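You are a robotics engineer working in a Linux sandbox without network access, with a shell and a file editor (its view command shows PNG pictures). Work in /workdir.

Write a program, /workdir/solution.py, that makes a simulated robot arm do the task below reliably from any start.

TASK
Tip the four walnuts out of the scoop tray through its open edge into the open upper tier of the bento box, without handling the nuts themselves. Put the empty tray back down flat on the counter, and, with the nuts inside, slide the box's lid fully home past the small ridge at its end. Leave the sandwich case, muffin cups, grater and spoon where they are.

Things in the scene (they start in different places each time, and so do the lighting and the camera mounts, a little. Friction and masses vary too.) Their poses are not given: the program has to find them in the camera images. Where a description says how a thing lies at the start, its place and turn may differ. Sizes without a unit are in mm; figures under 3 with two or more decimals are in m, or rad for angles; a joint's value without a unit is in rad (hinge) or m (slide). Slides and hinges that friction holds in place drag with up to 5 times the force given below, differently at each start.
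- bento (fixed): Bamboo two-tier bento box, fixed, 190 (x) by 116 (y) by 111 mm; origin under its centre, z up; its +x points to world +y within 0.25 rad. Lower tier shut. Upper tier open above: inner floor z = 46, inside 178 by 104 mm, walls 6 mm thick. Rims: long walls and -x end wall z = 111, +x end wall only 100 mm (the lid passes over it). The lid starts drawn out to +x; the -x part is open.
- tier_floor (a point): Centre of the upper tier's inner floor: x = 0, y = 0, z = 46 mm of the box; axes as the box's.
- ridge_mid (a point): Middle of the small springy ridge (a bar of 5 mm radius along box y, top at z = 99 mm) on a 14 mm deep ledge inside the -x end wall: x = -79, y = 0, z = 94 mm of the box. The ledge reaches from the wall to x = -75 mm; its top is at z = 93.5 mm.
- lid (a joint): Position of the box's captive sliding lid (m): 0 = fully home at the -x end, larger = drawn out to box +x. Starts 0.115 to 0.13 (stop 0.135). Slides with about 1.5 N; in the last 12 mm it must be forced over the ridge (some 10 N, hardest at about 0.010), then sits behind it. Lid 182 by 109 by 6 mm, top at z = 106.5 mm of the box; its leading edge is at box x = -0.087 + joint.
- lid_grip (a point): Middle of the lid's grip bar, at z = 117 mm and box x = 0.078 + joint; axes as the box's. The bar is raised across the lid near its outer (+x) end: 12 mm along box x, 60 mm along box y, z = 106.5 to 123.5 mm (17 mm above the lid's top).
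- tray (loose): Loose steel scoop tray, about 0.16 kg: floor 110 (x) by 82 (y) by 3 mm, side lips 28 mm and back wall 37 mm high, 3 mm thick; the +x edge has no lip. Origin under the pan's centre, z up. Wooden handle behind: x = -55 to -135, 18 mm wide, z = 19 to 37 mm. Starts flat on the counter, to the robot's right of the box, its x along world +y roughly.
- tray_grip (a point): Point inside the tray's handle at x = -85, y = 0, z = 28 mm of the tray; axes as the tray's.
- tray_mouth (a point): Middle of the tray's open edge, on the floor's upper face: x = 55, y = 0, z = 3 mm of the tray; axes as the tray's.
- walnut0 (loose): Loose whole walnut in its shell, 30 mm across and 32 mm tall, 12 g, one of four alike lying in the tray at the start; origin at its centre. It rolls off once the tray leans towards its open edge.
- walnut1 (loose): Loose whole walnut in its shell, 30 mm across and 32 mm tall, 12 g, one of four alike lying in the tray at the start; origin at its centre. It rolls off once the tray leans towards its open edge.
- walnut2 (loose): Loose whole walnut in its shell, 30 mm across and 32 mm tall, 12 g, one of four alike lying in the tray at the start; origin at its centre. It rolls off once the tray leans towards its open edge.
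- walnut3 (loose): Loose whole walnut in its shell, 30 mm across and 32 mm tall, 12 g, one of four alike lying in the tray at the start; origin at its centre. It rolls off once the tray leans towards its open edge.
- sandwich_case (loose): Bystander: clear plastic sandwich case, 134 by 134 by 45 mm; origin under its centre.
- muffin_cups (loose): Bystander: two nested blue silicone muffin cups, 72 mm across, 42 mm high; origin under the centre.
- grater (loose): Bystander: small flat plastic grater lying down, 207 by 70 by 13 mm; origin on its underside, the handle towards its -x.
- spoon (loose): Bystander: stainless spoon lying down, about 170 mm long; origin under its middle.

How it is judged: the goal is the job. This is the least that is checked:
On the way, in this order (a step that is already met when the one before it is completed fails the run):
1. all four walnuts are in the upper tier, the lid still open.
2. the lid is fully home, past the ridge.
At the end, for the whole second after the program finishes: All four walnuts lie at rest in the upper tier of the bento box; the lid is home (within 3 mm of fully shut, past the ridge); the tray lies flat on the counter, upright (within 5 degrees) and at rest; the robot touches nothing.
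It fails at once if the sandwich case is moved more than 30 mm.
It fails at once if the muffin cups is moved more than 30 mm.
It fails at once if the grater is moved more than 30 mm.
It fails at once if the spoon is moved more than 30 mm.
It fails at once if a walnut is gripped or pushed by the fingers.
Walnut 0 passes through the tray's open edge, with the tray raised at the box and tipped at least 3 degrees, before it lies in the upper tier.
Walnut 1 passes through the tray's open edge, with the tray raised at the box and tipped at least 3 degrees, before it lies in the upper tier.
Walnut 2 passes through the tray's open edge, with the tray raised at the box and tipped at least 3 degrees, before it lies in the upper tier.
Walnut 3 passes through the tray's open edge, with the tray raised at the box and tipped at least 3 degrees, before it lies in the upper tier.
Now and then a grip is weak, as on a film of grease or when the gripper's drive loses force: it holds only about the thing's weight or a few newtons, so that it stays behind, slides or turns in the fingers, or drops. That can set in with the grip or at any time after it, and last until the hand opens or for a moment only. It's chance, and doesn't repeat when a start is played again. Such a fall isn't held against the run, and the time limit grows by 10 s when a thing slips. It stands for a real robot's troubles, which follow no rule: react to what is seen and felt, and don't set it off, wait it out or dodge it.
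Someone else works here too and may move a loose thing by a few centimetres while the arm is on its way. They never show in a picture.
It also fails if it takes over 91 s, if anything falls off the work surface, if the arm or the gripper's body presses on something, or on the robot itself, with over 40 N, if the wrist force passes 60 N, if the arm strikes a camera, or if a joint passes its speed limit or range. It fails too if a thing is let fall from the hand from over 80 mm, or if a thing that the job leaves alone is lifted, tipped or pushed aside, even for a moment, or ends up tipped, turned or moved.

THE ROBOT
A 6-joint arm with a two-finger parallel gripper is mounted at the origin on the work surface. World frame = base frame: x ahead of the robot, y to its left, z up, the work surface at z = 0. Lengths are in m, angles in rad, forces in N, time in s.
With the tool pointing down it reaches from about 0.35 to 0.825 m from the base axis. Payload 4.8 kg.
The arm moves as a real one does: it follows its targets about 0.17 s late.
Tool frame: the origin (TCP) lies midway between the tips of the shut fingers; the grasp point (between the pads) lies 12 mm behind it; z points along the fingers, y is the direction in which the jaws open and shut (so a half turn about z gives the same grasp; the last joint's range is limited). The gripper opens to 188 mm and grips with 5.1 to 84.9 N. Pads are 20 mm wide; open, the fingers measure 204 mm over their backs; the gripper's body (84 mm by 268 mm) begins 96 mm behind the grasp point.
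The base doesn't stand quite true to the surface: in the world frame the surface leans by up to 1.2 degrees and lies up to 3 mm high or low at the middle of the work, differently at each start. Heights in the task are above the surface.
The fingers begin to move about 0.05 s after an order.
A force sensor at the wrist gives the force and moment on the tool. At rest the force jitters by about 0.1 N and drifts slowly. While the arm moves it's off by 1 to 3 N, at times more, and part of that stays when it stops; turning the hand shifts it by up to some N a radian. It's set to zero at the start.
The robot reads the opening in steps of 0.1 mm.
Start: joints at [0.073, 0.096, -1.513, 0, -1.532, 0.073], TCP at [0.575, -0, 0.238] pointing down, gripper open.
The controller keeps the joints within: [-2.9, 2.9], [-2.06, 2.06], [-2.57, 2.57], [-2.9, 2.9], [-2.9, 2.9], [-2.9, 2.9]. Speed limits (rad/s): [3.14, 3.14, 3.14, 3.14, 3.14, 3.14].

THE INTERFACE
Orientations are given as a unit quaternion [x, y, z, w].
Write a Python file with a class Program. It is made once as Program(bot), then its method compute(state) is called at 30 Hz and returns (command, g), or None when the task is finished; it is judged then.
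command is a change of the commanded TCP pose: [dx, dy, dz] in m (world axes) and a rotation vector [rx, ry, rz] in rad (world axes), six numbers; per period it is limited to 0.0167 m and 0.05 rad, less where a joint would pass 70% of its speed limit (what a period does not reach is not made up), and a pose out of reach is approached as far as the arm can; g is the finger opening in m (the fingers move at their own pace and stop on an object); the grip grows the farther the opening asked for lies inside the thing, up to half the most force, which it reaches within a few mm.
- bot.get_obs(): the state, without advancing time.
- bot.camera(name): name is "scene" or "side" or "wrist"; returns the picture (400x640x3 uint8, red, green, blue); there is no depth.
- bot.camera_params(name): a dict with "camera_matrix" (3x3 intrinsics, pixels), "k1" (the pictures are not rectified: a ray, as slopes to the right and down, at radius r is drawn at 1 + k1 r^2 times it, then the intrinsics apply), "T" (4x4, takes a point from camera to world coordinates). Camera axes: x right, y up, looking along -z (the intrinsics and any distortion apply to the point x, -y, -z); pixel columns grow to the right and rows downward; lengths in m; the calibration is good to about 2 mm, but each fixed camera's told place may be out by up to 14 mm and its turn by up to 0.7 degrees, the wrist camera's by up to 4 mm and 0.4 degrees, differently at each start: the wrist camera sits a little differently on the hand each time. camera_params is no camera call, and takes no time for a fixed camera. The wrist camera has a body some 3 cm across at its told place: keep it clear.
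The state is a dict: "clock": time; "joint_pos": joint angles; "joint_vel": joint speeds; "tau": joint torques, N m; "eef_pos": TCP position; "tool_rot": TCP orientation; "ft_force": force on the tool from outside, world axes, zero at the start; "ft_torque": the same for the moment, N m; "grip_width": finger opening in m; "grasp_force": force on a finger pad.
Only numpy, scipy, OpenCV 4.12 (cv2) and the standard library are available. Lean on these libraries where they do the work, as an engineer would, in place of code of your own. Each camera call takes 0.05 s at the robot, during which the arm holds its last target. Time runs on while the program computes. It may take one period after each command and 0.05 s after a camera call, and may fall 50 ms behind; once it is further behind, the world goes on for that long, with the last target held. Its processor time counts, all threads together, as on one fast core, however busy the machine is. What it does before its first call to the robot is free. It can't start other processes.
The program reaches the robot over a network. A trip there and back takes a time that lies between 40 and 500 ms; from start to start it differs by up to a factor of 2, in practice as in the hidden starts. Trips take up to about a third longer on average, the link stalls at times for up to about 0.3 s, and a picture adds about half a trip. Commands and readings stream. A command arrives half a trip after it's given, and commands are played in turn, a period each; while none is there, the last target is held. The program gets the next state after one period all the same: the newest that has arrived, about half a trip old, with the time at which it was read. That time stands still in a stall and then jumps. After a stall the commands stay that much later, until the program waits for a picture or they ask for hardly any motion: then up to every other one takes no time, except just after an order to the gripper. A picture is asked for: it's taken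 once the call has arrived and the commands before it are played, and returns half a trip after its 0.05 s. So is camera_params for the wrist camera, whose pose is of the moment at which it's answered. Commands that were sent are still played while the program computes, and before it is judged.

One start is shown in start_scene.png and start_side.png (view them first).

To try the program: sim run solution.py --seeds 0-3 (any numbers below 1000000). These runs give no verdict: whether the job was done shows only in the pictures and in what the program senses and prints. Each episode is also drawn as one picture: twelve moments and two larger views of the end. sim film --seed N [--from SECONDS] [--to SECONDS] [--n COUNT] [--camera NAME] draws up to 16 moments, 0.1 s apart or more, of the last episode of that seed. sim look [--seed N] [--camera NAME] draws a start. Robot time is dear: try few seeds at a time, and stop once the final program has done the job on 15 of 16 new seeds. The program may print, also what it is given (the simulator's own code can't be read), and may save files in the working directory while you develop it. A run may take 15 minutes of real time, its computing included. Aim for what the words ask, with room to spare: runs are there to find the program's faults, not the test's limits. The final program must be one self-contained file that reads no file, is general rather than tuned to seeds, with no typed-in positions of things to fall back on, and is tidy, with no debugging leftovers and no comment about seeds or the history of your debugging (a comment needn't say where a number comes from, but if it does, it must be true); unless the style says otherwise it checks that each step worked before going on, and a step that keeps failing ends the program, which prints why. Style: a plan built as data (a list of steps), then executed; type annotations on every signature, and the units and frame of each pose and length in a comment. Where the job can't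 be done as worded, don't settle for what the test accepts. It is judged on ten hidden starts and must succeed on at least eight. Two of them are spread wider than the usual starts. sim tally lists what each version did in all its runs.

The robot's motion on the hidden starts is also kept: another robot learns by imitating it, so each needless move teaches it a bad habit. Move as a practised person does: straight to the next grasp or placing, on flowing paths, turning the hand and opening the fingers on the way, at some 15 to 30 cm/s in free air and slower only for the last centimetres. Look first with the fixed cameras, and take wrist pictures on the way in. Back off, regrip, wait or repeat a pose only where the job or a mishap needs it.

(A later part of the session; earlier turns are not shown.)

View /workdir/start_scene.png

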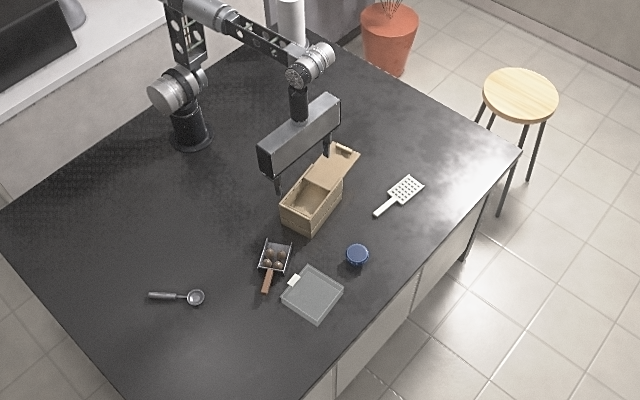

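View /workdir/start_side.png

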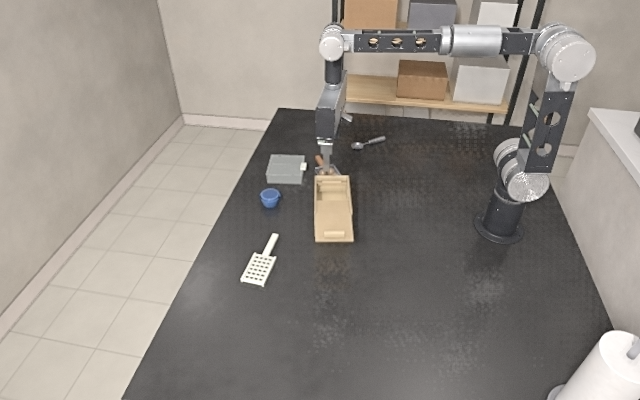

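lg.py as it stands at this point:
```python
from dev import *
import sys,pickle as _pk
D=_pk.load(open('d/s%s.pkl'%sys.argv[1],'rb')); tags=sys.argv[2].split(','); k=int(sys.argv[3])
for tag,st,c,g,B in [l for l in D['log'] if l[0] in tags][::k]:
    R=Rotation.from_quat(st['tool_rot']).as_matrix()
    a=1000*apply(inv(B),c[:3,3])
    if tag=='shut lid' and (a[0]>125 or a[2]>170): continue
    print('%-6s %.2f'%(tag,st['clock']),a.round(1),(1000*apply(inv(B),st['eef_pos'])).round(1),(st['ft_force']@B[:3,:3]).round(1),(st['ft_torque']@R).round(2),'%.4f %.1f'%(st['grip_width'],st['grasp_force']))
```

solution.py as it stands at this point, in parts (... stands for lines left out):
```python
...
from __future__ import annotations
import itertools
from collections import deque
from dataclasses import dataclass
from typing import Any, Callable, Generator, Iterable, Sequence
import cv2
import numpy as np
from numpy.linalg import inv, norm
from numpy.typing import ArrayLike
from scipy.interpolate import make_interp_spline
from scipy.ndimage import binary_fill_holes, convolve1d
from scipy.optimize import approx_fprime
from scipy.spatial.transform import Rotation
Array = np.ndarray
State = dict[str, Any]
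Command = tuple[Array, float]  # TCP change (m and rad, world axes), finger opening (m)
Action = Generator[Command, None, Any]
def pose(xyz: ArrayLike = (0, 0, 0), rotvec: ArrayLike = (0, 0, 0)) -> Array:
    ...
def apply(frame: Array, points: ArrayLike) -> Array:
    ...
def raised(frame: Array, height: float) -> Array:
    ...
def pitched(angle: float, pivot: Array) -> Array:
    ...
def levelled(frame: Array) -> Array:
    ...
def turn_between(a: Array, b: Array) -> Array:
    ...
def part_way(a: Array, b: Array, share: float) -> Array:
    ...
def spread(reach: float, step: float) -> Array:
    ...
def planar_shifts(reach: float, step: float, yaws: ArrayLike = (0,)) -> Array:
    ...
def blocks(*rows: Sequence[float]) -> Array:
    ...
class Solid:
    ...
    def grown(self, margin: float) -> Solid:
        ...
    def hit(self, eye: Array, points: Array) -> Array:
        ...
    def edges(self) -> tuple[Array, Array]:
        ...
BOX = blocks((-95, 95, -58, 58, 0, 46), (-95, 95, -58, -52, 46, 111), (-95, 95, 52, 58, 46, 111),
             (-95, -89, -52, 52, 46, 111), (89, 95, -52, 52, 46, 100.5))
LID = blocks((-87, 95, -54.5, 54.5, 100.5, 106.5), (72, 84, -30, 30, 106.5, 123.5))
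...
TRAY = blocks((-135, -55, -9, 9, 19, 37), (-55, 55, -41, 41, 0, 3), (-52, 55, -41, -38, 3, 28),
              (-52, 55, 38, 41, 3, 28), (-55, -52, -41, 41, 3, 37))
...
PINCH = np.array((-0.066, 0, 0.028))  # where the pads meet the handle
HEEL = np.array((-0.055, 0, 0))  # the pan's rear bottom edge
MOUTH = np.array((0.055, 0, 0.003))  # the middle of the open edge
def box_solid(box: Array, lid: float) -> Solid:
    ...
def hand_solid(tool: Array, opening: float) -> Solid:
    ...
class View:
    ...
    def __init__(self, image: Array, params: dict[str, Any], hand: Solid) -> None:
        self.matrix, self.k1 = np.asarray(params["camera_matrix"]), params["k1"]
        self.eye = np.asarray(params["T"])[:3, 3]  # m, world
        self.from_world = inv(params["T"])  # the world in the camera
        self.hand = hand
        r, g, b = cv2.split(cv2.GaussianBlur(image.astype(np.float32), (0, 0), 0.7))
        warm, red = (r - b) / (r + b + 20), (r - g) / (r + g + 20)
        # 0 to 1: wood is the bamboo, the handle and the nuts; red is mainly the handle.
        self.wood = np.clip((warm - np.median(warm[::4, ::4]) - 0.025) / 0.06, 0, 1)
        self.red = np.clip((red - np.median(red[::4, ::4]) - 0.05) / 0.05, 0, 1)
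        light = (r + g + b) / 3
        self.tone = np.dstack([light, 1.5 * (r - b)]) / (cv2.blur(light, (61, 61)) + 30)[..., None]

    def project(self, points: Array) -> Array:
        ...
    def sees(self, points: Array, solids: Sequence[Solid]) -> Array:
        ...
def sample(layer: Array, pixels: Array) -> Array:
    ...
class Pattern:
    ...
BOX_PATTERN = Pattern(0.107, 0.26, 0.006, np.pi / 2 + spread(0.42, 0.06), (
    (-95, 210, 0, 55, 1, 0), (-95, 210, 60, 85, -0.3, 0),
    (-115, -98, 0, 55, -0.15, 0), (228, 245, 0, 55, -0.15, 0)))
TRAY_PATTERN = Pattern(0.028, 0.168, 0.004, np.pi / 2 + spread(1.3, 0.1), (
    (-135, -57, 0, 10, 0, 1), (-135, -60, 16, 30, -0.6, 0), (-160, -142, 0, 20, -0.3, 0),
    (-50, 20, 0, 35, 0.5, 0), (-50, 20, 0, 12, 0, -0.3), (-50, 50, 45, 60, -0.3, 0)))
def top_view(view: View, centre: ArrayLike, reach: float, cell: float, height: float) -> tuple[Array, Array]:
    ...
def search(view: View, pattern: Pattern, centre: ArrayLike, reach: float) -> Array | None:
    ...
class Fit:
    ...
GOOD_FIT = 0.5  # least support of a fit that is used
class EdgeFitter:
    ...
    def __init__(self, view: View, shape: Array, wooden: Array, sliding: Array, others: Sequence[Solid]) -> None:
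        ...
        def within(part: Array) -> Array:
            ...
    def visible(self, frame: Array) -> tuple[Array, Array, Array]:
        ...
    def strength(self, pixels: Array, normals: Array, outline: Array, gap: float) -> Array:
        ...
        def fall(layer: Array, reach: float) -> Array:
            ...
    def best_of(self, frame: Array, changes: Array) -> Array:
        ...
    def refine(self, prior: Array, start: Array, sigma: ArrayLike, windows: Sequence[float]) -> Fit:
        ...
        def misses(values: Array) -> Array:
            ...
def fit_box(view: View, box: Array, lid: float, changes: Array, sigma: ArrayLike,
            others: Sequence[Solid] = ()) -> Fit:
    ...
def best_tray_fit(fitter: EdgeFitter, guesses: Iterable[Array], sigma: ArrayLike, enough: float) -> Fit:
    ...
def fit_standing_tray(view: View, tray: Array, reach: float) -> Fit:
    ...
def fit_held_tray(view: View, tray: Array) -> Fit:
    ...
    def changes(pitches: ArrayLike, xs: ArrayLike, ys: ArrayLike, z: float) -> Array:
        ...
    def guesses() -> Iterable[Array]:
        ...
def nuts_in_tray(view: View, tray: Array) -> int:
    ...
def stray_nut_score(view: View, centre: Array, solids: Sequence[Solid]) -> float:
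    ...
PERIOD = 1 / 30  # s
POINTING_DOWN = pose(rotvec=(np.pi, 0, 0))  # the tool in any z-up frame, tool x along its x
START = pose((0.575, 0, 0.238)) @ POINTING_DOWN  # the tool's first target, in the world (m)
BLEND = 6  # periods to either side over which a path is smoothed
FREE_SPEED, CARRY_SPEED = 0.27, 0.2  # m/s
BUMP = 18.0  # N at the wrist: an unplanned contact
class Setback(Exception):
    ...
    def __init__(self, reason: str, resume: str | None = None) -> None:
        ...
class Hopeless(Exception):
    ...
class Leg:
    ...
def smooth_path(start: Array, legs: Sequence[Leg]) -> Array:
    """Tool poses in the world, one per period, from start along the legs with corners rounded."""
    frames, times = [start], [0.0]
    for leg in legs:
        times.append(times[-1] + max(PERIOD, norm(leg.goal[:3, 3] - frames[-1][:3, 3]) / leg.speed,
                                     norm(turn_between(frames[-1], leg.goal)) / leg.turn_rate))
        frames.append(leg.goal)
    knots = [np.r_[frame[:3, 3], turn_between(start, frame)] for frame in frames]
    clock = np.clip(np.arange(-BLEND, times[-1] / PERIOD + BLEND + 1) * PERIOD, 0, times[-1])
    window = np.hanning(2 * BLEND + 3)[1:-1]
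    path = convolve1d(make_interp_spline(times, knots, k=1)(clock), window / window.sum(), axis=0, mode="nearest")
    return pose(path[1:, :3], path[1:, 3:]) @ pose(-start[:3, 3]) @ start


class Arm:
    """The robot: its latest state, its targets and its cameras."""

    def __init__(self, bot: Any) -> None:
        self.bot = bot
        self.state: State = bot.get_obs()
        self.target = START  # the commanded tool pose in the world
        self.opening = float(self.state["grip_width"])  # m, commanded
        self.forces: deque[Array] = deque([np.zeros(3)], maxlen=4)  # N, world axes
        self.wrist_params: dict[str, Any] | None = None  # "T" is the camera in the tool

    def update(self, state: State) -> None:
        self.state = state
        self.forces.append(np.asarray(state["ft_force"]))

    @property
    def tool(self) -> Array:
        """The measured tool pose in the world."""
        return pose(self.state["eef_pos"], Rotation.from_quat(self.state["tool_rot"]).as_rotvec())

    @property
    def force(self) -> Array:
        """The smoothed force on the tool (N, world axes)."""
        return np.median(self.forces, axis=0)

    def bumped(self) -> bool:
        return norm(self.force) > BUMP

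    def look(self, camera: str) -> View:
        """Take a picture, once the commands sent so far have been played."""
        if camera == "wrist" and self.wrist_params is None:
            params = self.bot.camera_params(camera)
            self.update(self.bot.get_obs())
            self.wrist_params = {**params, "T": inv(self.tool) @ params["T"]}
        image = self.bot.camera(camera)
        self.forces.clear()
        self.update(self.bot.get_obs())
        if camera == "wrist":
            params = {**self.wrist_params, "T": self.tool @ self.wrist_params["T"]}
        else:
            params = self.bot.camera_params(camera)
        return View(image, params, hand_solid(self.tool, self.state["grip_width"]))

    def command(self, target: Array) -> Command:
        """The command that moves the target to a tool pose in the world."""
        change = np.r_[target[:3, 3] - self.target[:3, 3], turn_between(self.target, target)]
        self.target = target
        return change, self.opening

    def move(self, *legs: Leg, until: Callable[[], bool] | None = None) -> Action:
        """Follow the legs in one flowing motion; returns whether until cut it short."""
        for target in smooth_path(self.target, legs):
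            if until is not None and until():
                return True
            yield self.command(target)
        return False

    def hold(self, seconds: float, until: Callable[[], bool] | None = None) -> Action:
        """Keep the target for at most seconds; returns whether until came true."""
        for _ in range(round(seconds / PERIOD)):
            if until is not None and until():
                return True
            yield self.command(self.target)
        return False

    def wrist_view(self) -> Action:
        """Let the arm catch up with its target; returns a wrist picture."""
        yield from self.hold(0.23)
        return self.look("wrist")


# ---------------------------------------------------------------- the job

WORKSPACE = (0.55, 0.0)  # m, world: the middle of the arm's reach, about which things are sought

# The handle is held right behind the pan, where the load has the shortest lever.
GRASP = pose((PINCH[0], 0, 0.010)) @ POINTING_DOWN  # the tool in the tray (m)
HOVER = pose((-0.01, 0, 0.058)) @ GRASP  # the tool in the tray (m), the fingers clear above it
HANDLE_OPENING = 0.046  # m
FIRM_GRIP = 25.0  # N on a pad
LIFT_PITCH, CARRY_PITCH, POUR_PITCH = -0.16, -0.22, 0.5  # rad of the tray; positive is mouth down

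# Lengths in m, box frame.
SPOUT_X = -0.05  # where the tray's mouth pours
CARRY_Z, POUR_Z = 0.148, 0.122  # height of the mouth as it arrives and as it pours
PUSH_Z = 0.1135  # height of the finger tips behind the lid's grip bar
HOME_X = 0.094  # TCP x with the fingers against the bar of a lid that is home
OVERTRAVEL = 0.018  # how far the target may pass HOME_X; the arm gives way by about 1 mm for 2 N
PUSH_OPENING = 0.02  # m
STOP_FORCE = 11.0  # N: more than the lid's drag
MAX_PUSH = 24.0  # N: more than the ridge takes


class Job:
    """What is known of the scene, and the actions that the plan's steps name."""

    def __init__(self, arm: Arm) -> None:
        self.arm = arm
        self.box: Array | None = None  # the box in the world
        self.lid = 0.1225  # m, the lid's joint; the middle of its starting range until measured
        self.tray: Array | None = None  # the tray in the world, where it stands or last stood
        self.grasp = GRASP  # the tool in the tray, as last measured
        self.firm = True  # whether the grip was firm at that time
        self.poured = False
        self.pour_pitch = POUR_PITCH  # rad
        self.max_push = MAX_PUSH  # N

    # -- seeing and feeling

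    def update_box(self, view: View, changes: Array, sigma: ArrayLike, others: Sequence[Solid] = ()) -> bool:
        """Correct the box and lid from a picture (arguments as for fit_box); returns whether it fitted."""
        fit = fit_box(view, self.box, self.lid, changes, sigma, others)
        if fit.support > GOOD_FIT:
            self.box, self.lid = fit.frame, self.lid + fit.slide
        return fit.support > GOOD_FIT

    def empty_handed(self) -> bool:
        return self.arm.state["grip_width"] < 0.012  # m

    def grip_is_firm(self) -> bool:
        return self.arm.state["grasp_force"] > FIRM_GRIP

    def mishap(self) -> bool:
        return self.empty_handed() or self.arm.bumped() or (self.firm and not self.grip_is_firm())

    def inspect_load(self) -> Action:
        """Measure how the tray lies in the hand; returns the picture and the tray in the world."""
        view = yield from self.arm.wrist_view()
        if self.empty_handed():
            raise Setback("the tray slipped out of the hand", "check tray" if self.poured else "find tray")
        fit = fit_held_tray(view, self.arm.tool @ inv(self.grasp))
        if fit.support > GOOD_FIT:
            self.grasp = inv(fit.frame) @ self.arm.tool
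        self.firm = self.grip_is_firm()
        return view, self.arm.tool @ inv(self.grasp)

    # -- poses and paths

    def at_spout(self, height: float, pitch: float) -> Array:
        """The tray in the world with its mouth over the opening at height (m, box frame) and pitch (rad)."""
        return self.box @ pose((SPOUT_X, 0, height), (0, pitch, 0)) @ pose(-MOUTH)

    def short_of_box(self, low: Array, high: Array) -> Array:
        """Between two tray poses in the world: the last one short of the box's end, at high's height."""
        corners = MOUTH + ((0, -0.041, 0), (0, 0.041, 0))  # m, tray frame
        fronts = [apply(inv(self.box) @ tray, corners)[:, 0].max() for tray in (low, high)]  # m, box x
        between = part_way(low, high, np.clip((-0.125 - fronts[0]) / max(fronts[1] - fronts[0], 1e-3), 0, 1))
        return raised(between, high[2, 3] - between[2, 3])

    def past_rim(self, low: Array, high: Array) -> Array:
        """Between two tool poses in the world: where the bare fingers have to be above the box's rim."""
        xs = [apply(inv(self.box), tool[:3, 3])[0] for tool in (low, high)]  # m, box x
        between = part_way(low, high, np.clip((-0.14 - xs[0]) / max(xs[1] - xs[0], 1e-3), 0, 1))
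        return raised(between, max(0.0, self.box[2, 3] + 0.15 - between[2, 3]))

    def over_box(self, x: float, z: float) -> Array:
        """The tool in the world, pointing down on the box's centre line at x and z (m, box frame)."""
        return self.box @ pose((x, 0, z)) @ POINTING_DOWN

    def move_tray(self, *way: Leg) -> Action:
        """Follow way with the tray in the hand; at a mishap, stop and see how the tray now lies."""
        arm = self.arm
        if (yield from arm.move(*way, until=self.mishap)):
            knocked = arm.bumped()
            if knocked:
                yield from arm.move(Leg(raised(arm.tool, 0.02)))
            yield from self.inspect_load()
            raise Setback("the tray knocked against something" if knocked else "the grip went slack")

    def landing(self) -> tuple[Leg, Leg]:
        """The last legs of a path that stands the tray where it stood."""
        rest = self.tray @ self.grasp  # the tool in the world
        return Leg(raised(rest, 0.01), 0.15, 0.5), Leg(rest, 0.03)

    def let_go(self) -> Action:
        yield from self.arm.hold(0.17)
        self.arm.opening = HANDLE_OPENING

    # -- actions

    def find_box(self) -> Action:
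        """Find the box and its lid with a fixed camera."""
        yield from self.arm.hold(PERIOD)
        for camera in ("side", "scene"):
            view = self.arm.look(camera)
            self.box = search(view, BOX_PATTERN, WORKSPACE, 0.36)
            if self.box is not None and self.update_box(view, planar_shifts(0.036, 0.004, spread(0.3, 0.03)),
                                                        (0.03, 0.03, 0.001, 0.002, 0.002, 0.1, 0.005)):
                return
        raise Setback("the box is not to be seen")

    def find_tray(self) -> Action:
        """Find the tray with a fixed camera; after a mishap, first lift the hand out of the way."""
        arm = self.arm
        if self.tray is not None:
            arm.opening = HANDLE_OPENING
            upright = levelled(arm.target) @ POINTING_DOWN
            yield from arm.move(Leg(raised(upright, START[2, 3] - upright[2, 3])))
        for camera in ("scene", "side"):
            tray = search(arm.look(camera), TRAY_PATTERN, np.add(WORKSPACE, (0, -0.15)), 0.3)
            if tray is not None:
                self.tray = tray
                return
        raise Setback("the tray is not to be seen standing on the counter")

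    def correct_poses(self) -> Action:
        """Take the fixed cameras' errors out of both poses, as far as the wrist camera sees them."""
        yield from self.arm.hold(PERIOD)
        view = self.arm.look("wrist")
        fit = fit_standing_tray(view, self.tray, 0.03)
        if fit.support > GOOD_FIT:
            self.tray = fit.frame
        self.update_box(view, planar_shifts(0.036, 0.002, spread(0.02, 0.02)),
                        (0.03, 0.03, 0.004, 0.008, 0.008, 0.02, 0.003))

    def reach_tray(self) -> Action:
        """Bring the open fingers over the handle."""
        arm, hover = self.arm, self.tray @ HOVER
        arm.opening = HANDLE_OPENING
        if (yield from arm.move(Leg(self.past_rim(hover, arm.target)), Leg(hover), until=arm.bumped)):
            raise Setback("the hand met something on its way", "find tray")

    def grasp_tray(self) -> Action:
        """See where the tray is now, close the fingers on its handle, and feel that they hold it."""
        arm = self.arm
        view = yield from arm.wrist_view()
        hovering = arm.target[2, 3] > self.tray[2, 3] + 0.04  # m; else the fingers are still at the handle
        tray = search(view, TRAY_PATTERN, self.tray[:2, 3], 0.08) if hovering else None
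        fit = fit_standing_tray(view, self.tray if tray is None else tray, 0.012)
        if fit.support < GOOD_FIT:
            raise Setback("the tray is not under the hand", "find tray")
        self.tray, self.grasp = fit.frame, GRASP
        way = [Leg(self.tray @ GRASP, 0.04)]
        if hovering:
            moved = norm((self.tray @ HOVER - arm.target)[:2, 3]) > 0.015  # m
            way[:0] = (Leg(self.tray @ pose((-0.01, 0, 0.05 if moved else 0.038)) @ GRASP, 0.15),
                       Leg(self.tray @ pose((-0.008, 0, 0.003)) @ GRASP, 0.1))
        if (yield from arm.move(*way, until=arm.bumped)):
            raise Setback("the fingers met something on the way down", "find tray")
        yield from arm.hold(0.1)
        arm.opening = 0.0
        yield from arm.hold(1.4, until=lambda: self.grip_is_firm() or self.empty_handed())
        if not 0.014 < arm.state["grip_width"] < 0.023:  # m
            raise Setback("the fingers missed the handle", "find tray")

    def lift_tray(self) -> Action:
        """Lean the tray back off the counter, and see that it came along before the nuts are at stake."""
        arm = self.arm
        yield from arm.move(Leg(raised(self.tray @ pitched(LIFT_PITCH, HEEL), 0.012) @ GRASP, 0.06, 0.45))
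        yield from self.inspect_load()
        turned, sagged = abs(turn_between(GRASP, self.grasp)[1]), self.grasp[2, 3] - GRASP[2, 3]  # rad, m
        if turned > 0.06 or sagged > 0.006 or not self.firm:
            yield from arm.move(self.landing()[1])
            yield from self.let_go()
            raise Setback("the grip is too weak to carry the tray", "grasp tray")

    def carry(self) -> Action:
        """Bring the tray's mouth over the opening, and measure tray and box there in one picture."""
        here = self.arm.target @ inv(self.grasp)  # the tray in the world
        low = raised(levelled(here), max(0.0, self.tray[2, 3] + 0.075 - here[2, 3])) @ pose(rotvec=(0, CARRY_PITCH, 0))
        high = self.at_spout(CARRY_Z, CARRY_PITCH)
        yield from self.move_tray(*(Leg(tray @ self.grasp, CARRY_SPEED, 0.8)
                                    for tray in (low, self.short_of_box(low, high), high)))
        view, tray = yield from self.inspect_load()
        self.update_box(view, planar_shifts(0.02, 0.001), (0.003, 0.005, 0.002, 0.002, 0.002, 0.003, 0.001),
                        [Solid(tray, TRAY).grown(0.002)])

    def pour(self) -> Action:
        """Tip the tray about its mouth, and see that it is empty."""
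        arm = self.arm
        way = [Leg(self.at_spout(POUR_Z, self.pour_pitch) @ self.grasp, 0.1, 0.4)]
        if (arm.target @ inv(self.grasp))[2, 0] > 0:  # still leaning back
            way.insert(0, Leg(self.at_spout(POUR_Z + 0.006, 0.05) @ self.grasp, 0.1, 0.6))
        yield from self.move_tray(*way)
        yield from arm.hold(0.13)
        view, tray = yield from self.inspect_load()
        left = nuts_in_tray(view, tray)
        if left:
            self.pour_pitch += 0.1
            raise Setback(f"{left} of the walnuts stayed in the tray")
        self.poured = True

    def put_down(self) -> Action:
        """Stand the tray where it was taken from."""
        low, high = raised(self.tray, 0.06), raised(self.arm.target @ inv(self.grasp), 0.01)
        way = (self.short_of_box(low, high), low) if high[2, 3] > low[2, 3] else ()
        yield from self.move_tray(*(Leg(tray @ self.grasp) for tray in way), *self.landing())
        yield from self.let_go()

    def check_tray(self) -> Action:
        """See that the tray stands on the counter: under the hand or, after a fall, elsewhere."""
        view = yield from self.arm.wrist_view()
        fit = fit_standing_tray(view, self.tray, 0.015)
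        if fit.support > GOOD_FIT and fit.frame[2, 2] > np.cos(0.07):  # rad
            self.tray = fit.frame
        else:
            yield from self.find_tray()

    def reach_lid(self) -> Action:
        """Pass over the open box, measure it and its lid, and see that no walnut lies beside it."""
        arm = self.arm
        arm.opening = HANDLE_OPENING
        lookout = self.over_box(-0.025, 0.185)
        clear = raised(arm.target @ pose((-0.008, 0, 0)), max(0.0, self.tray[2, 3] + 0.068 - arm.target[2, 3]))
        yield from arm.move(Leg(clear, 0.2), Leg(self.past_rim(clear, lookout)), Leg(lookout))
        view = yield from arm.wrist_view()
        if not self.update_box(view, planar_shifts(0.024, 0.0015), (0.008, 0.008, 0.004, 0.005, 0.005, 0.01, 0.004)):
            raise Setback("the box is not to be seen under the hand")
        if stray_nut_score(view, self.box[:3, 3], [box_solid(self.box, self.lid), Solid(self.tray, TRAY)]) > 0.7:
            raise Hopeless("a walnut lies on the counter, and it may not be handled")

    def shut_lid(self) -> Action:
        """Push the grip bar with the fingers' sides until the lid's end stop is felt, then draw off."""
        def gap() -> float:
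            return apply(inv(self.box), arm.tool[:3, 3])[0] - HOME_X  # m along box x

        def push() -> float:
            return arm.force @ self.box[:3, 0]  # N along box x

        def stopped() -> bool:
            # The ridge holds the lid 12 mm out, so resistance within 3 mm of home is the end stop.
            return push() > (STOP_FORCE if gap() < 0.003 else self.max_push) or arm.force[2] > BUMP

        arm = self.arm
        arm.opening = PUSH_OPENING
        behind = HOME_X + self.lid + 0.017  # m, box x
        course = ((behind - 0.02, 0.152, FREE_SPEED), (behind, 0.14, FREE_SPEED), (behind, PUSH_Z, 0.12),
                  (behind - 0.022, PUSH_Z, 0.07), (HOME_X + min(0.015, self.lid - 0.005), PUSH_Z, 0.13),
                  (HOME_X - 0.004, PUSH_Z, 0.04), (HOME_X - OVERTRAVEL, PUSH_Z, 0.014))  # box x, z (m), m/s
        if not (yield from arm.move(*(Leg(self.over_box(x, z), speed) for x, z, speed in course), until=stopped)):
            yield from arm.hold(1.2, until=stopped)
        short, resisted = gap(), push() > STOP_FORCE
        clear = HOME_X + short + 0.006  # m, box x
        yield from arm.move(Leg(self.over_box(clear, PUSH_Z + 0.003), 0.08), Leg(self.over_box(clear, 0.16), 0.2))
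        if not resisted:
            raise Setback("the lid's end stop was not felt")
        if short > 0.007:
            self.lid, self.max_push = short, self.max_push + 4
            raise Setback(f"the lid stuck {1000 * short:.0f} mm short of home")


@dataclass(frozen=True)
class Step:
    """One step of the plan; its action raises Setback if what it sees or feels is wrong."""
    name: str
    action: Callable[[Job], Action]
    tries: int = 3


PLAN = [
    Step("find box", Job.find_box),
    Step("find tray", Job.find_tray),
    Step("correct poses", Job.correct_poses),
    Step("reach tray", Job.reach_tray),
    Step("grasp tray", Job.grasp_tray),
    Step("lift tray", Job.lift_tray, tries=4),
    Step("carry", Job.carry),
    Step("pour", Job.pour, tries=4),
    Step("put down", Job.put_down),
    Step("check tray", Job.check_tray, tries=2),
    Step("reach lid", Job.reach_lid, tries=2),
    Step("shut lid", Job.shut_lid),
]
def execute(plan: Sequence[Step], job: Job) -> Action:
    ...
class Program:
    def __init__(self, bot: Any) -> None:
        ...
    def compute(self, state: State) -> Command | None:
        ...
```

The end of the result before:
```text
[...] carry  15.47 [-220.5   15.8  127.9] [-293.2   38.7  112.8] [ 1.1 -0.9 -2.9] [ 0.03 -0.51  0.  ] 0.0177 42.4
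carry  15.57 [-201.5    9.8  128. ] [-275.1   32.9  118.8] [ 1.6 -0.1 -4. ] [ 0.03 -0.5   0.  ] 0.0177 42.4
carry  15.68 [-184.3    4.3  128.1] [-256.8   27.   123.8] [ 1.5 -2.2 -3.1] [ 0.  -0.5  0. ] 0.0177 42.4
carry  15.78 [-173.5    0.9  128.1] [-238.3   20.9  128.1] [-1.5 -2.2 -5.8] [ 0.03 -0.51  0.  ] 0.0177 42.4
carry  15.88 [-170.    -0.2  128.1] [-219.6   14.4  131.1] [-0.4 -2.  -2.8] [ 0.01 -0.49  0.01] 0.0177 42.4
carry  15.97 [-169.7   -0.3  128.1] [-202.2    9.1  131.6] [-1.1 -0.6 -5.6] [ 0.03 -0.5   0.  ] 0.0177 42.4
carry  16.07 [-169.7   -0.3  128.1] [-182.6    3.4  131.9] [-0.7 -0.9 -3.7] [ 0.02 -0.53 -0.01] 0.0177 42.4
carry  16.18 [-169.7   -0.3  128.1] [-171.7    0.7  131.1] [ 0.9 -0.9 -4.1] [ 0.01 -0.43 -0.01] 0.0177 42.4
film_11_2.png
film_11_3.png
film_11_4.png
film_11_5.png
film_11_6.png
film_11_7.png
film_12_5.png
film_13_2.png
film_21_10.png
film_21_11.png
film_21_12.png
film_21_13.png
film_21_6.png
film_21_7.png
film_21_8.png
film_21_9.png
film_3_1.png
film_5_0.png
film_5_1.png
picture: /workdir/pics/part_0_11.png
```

```bash
cd /workdir; sim film --seed 11 --from 10.6 --to 13.4 --n 12 --camera wrist; python3 -c "
import cv2,numpy as np
I=[cv2.resize(cv2.imread(f'pics/film_21_{i}.png')[675:],None,fx=.8,fy=.8,interpolation=cv2.INTER_AREA) for i in range(6,14)]
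cv2.imwrite('m.png',np.vstack([np.hstack(I[k:k+2]) for k in (0,2,4,6)]))"; cp $(ls -t pics/part*|head -1) m2.png
```

View /workdir/m2.png

View /workdir/m.png

```text
picture: /workdir/pics/part_1_11.png
```

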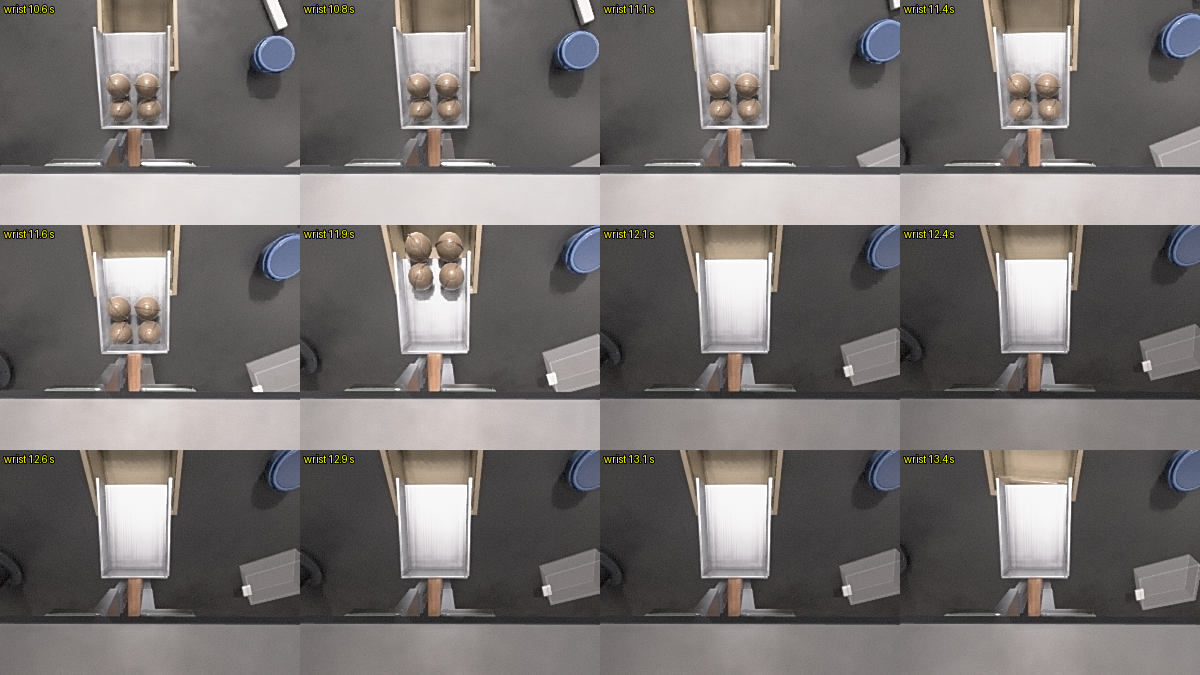

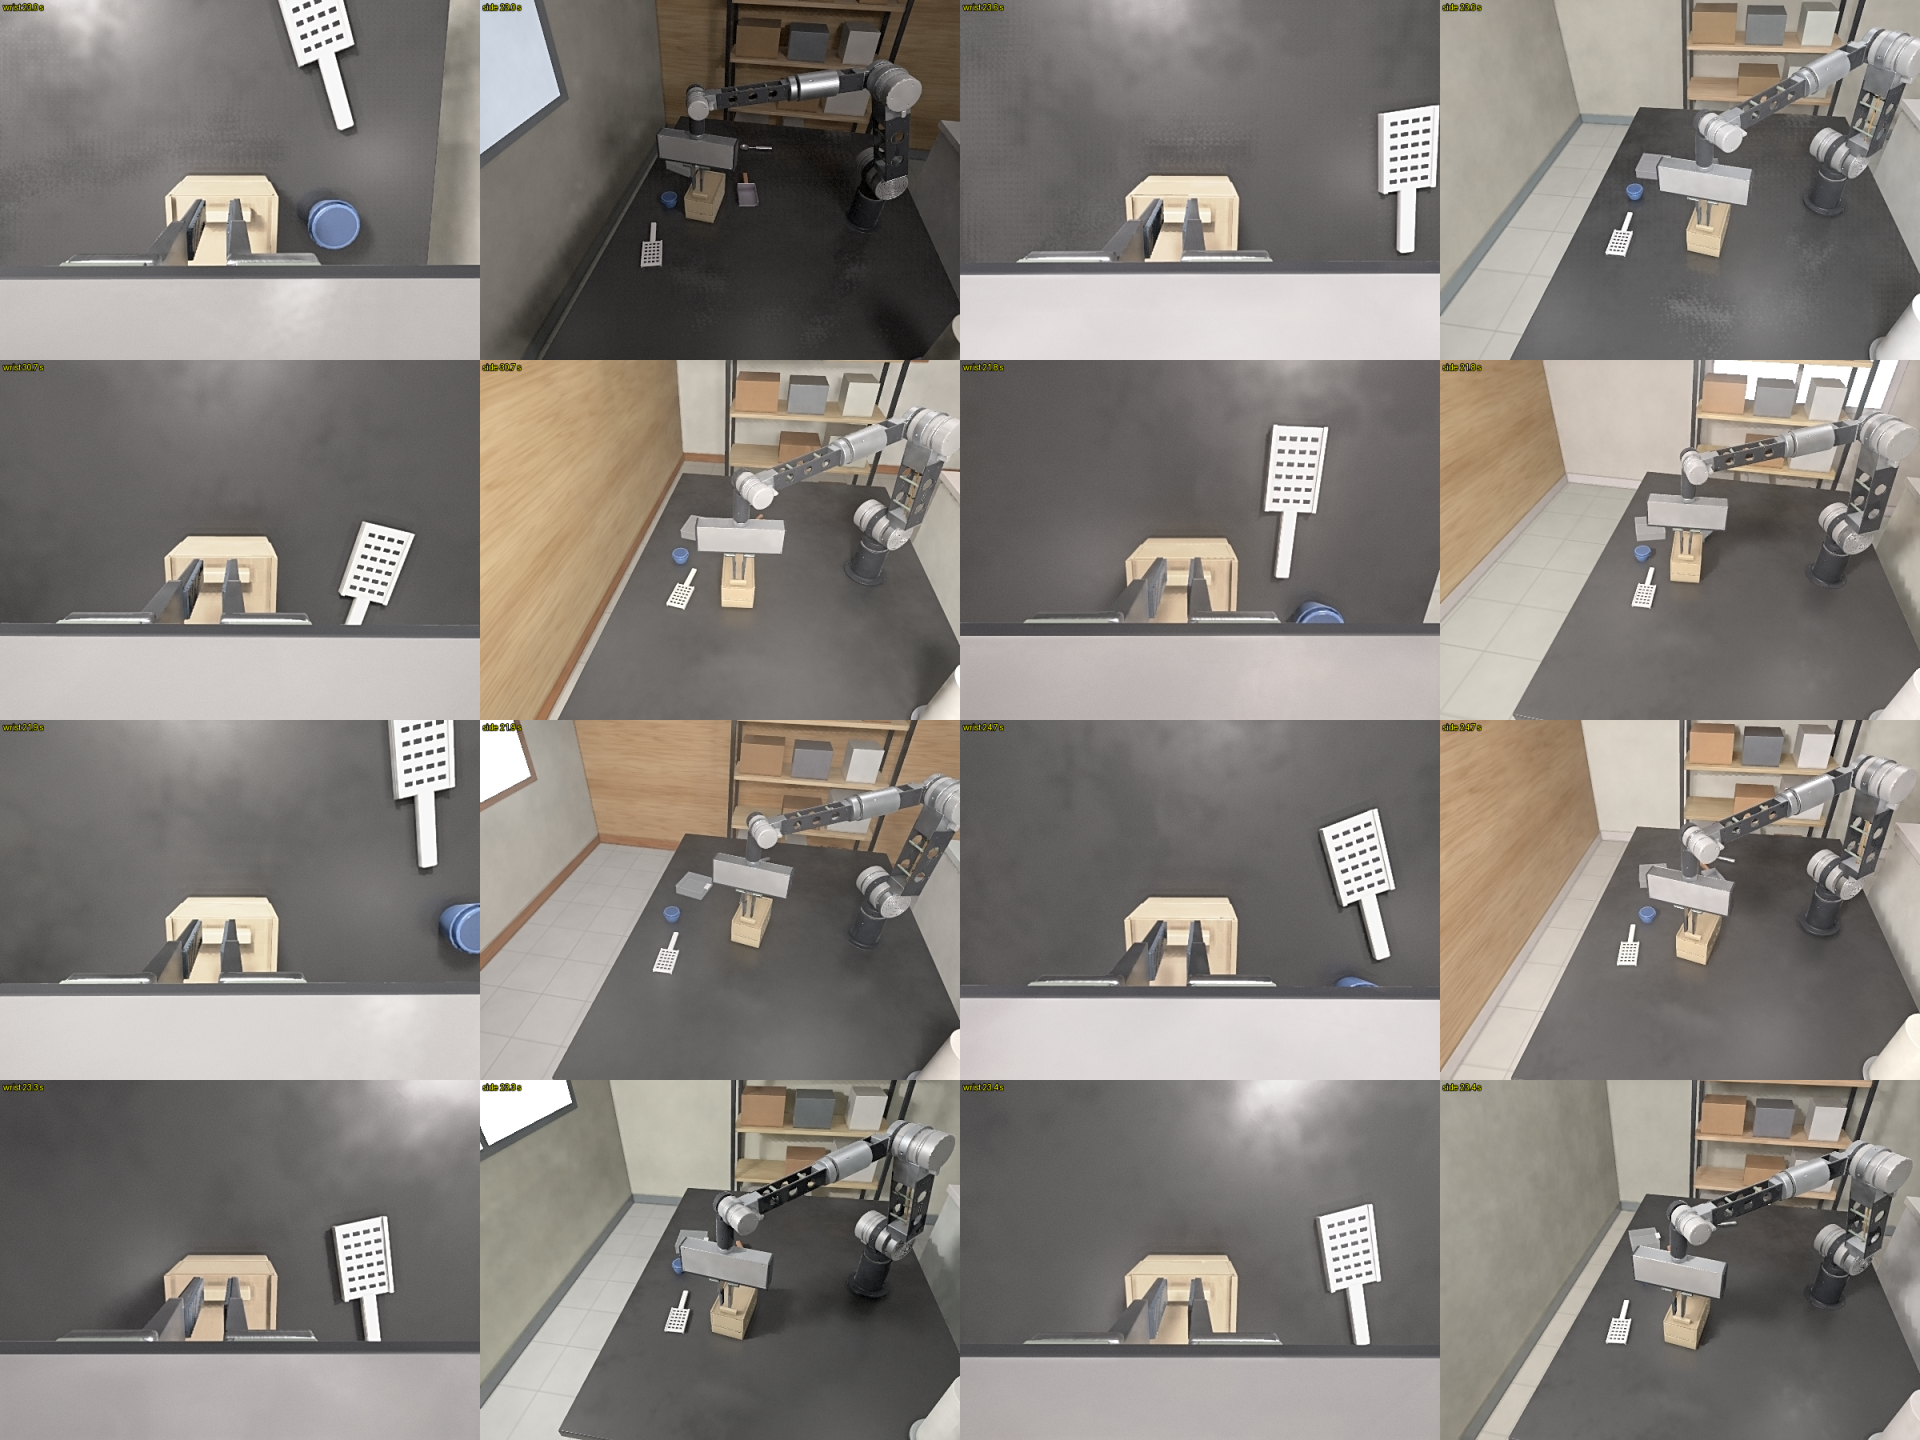

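```bash
cd /workdir; python3 - <<'E'
s=open('solution.py').read()
def rep(a,b):
    global s
    assert s.count(a)==1,a
    s=s.replace(a,b)
rep('''        self.state: State = bot.get_obs()
''','''        self.states: deque[State] = deque([bot.get_obs()], maxlen=4)  # the latest distinct readings
''')
rep('''        self.forces: deque[Array] = deque([np.zeros(3)], maxlen=4)  # N, world axes
''','')
rep('''        self.state = state
        self.forces.append(np.asarray(state["ft_force"]))
''','''        if state["clock"] > self.state["clock"]:
            self.states.append(state)

    @property
    def state(self) -> State:
        return self.states[-1]
''')
rep('np.median(self.forces, axis=0)','np.median([state["ft_force"] for state in self.states], axis=0)')
rep('''        self.forces.clear()
        self.update(self.bot.get_obs())
''','''        self.states.clear()
        self.states.append(self.bot.get_obs())
''')
rep('''    def look(self''','''    def still(self) -> bool:
        return norm(np.subtract(self.state["eef_pos"], self.states[0]["eef_pos"])) < 0.0005  # m, world

    def look(self''')
rep('''            # The ridge holds the lid 12 mm out, so resistance within 3 mm of home is the end stop.
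            return push() > (STOP_FORCE if gap() < 0.003 else self.max_push) or arm.force[2] > BUMP
''','''            # The ridge holds the lid 12 mm out, so a standstill within 3 mm of home is the end stop.
            blocked = arm.still() and push() > (STOP_FORCE if gap() < 0.003 else self.max_push)
            return blocked or arm.force[2] > BUMP or norm(arm.force) > 2 * BUMP
''')
rep('clear = HOME_X + short + 0.006','clear = HOME_X + short + 0.014')
rep('HANDLE_OPENING = 0.046','HANDLE_OPENING = 0.042')
rep('''        yield from arm.hold(0.13)
''','')
rep('''        self.wood = np.clip((warm - np.median(warm[::4, ::4]) - 0.025) / 0.06, 0, 1)
        self.red = np.clip((red - np.median(red[::4, ::4]) - 0.05) / 0.05, 0, 1)
''','''        self.wood = np.clip((warm - warm_cast - 0.025) / 0.06, 0, 1)
        self.red = np.clip((red - red_cast - 0.05) / 0.05, 0, 1)
''')
rep('''        # 0 to 1: wood is''','''        some = np.dstack([warm, red])[::4, ::4].reshape(-1, 2)
        greys = some[some[:, 0] < np.percentile(some[:, 0], 25) + 0.06]
        warm_cast, red_cast = np.median(greys, axis=0)
        # 0 to 1: wood is''')
rep('TRAY)]) > 0.7:','TRAY)]) > 0.8:')
open('solution.py','w').write(s)
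E
python3 -m pyflakes solution.py
cat > fa.py <<'E'
_rt=Job.reach_tray
_ac=Arm.command
_n={'k':0}
def _cmd(s,t):
    c,g=_ac(s,t); j=_L['job']
    if _L['tag']=='correct poses': pass
    if _L['tag'] in('carry','pour','put down') and g==0:
        _n['k']+=1
        if _n['k']>22: g=0.0179
    return c,g
Arm.command=_cmd
def _sh(job):
    job.tray=job.tray@pose((.03,-.03,0),(0,0,.2)); yield from ()
PLAN.insert(3,Step('shift',_sh))
E
cat > fb.py <<'E'
_ac=Arm.command
_n={'k':0}
def _cmd(s,t):
    c,g=_ac(s,t)
    if _L['tag']=='put down' and g==0:
        _n['k']+=1
        if 33<_n['k']<44: g=0.026
    return c,g
Arm.command=_cmd
E
echo "SPOUT_X=-0.16" > fc.py
for p in "fa 3" "fb 4" "fc 7"; do set -- $p; cat solution.py devtail.py $1.py > inj.py; sim run inj.py --seeds $2 | tee last.txt;  mv d/r_*.pkl d/s10$2.pkl; done; python3 lg.py 103 "carry,pour,put down" 8
```

```text
seed 3: ran (13.52 s, 1.93 s of it while the program computed)
  peaks (forces smoothed over 0.04 s; joint_speed as a share of its limit): {'wrist_N': 4.08, 'joint_speed': 0.43}
  printed:
      0.2 find box  box    [0.4363 0.1984 0.001 ] [-0.001  0.     1.565] s 0.69 lid 0.1229
      1.4 correct poses stan   [ 0.5077 -0.213  -0.0064] [-0.005 -0.002  1.776] s 0.85 
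      1.4 correct poses box    [ 0.4331  0.2025 -0.0006] [-0.004 -0.008  1.583] s 0.87 lid 0.1229
      4.4 grasp tray stan   [ 0.52   -0.1685 -0.0005] [ 0.001 -0.     1.86 ] s 0.09 
    grasp tray: the tray is not under the hand
      6.4 correct poses stan   [ 0.5062 -0.2109 -0.0029] [ 0.005 -0.001  1.78 ] s 0.89 
      6.4 correct poses box    [ 0.4331  0.2025 -0.0006] [-0.004 -0.008  1.583] s 0.00 lid 0.1229
      8.1 grasp tray stan   [ 0.5108 -0.1729 -0.0046] [0.001 0.    1.959] s 0.13 
    grasp tray: the tray is not under the hand
     10.2 correct poses stan   [ 0.5061 -0.2112 -0.0033] [ 0.005 -0.     1.78 ] s 0.90 
     10.2 correct poses box    [ 0.4331  0.2025 -0.0006] [-0.004 -0.008  1.583] s 0.00 lid 0.1229
     11.9 grasp tray stan   [ 0.517  -0.1667 -0.0024] [-0.     0.     1.898] s 0.12 
    grasp tray: the tray is not under the hand
    Stopped: 'grasp tray' failed 3 times.
    KEY 08900
    F {'reach tray': 5, 'grasp tray': 4, 'find tray': 6, 'correct poses': 1}
seed 3 drawn, picture: /workdir/pics/film_22_3.png
1 run
seed 4: ran (24.4 s, 1.25 s of it while the program computed)
  peaks (forces smoothed over 0.04 s; joint_speed as a share of its limit): {'wrist_N': 21.43, 'joint_speed': 0.43}
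  printed:
      0.2 find box  box    [0.4534 0.1984 0.0002] [0.001 0.001 1.359] s 0.78 lid 0.1277
      1.4 correct poses stan   [ 0.6138 -0.011   0.0004] [-0.001 -0.     1.981] s 0.94 
      1.4 correct poses box    [0.4503 0.1989 0.0005] [0.022 0.005 1.367] s 0.76 lid 0.1277
      4.4 grasp tray stan   [ 0.6131 -0.0101  0.001 ] [0.002 0.001 1.981] s 0.94 
      7.4 lift tray held   [ 0.6136 -0.01    0.022 ] [ 0.001 -0.147  1.99 ] s 0.91 G [-0.0667  0.0009  0.0095] pitch 0.011
     10.1 carry     held   [0.4323 0.0985 0.1352] [ 0.026 -0.225  1.361] s 0.86 G [-0.0667  0.0009  0.0101] pitch 0.001
     10.1 carry     box    [0.4525 0.2023 0.0005] [0.022 0.005 1.369] s 0.97 lid 0.1277
     12.6 pour      held   [0.4356 0.1049 0.1465] [0.023 0.521 1.379] s 0.88 G [-0.0665  0.0008  0.01  ] pitch 0.017
    put down: the tray slipped out of the hand
     14.9 check tray stan   [ 0.6103 -0.0347  0.0009] [ 0.   -0.    1.82] s 0.30 
     18.5 reach lid box    [0.4535 0.2016 0.0018] [0.022 0.008 1.369] s 0.94 lid 0.1239
    stray 0.00
    Done: the tray is empty and back on the counter, and the lid is home.
    KEY 27307
    WEAK ('put down', 13.9) ('put down', 14.1)
    LID end -2.2 mm, 20 N; ridge 10.9 mm before, 14 N
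    F {'reach tray': 4, 'grasp tray': 3, 'lift tray': 6, 'carry': 6, 'pour': 6, 'put down': 6, 'check tray': 5, 'reach lid': 6, 'shut lid': 22}
seed 4 drawn, picture: /workdir/pics/film_23_4.png
1 run
seed 7: ran (22.53 s, 0.63 s of it while the program computed)
  peaks (forces smoothed over 0.04 s; joint_speed as a share of its limit): {'wrist_N': 20.89, 'joint_speed': 0.45}
  printed:
      0.2 find box  box    [0.4497 0.2325 0.0008] [-0.002 -0.001  1.423] s 0.69 lid 0.1195
      1.1 correct poses stan   [ 0.468  -0.1519 -0.0025] [-0.    -0.004  1.774] s 0.86 
      1.1 correct poses box    [0.44   0.2293 0.0032] [ 0.004 -0.012  1.429] s 0.80 lid 0.1195
      3.8 grasp tray stan   [ 0.4671 -0.1477 -0.0019] [ 0.001 -0.008  1.788] s 0.94 
      6.6 lift tray held   [ 0.4671 -0.1487  0.0199] [-0.001 -0.165  1.793] s 0.88 G [-0.0657 -0.      0.0091] pitch 0.002
      8.8 carry     held   [0.4107 0.0162 0.1343] [ 0.003 -0.237  1.425] s 0.95 G [-0.0657 -0.0002  0.0095] pitch -0.004
      8.8 carry     box    [0.4413 0.2303 0.0032] [ 0.004 -0.012  1.429] s 0.92 lid 0.1195
     11.2 pour      held   [0.4118 0.0198 0.1461] [0.004 0.508 1.432] s 0.91 G [-0.0651 -0.0002  0.0091] pitch 0.017
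     13.9 check tray stan   [ 0.4677 -0.1462 -0.0012] [-0.    -0.004  1.795] s 0.89 
     16.8 reach lid box    [0.4447 0.23   0.0054] [ 0.003 -0.009  1.433] s 0.95 lid 0.1188
    stray 0.00
    Done: the tray is empty and back on the counter, and the lid is home.
    KEY 80240
    LID end -1.5 mm, 19 N; ridge 11.4 mm before, 15 N
    F {'reach tray': 3, 'grasp tray': 2, 'lift tray': 4, 'carry': 4, 'pour': 4, 'put down': 4, 'check tray': 3, 'reach lid': 6, 'shut lid': 21}
seed 7 drawn, picture: /workdir/pics/film_24_7.png
1 run
```

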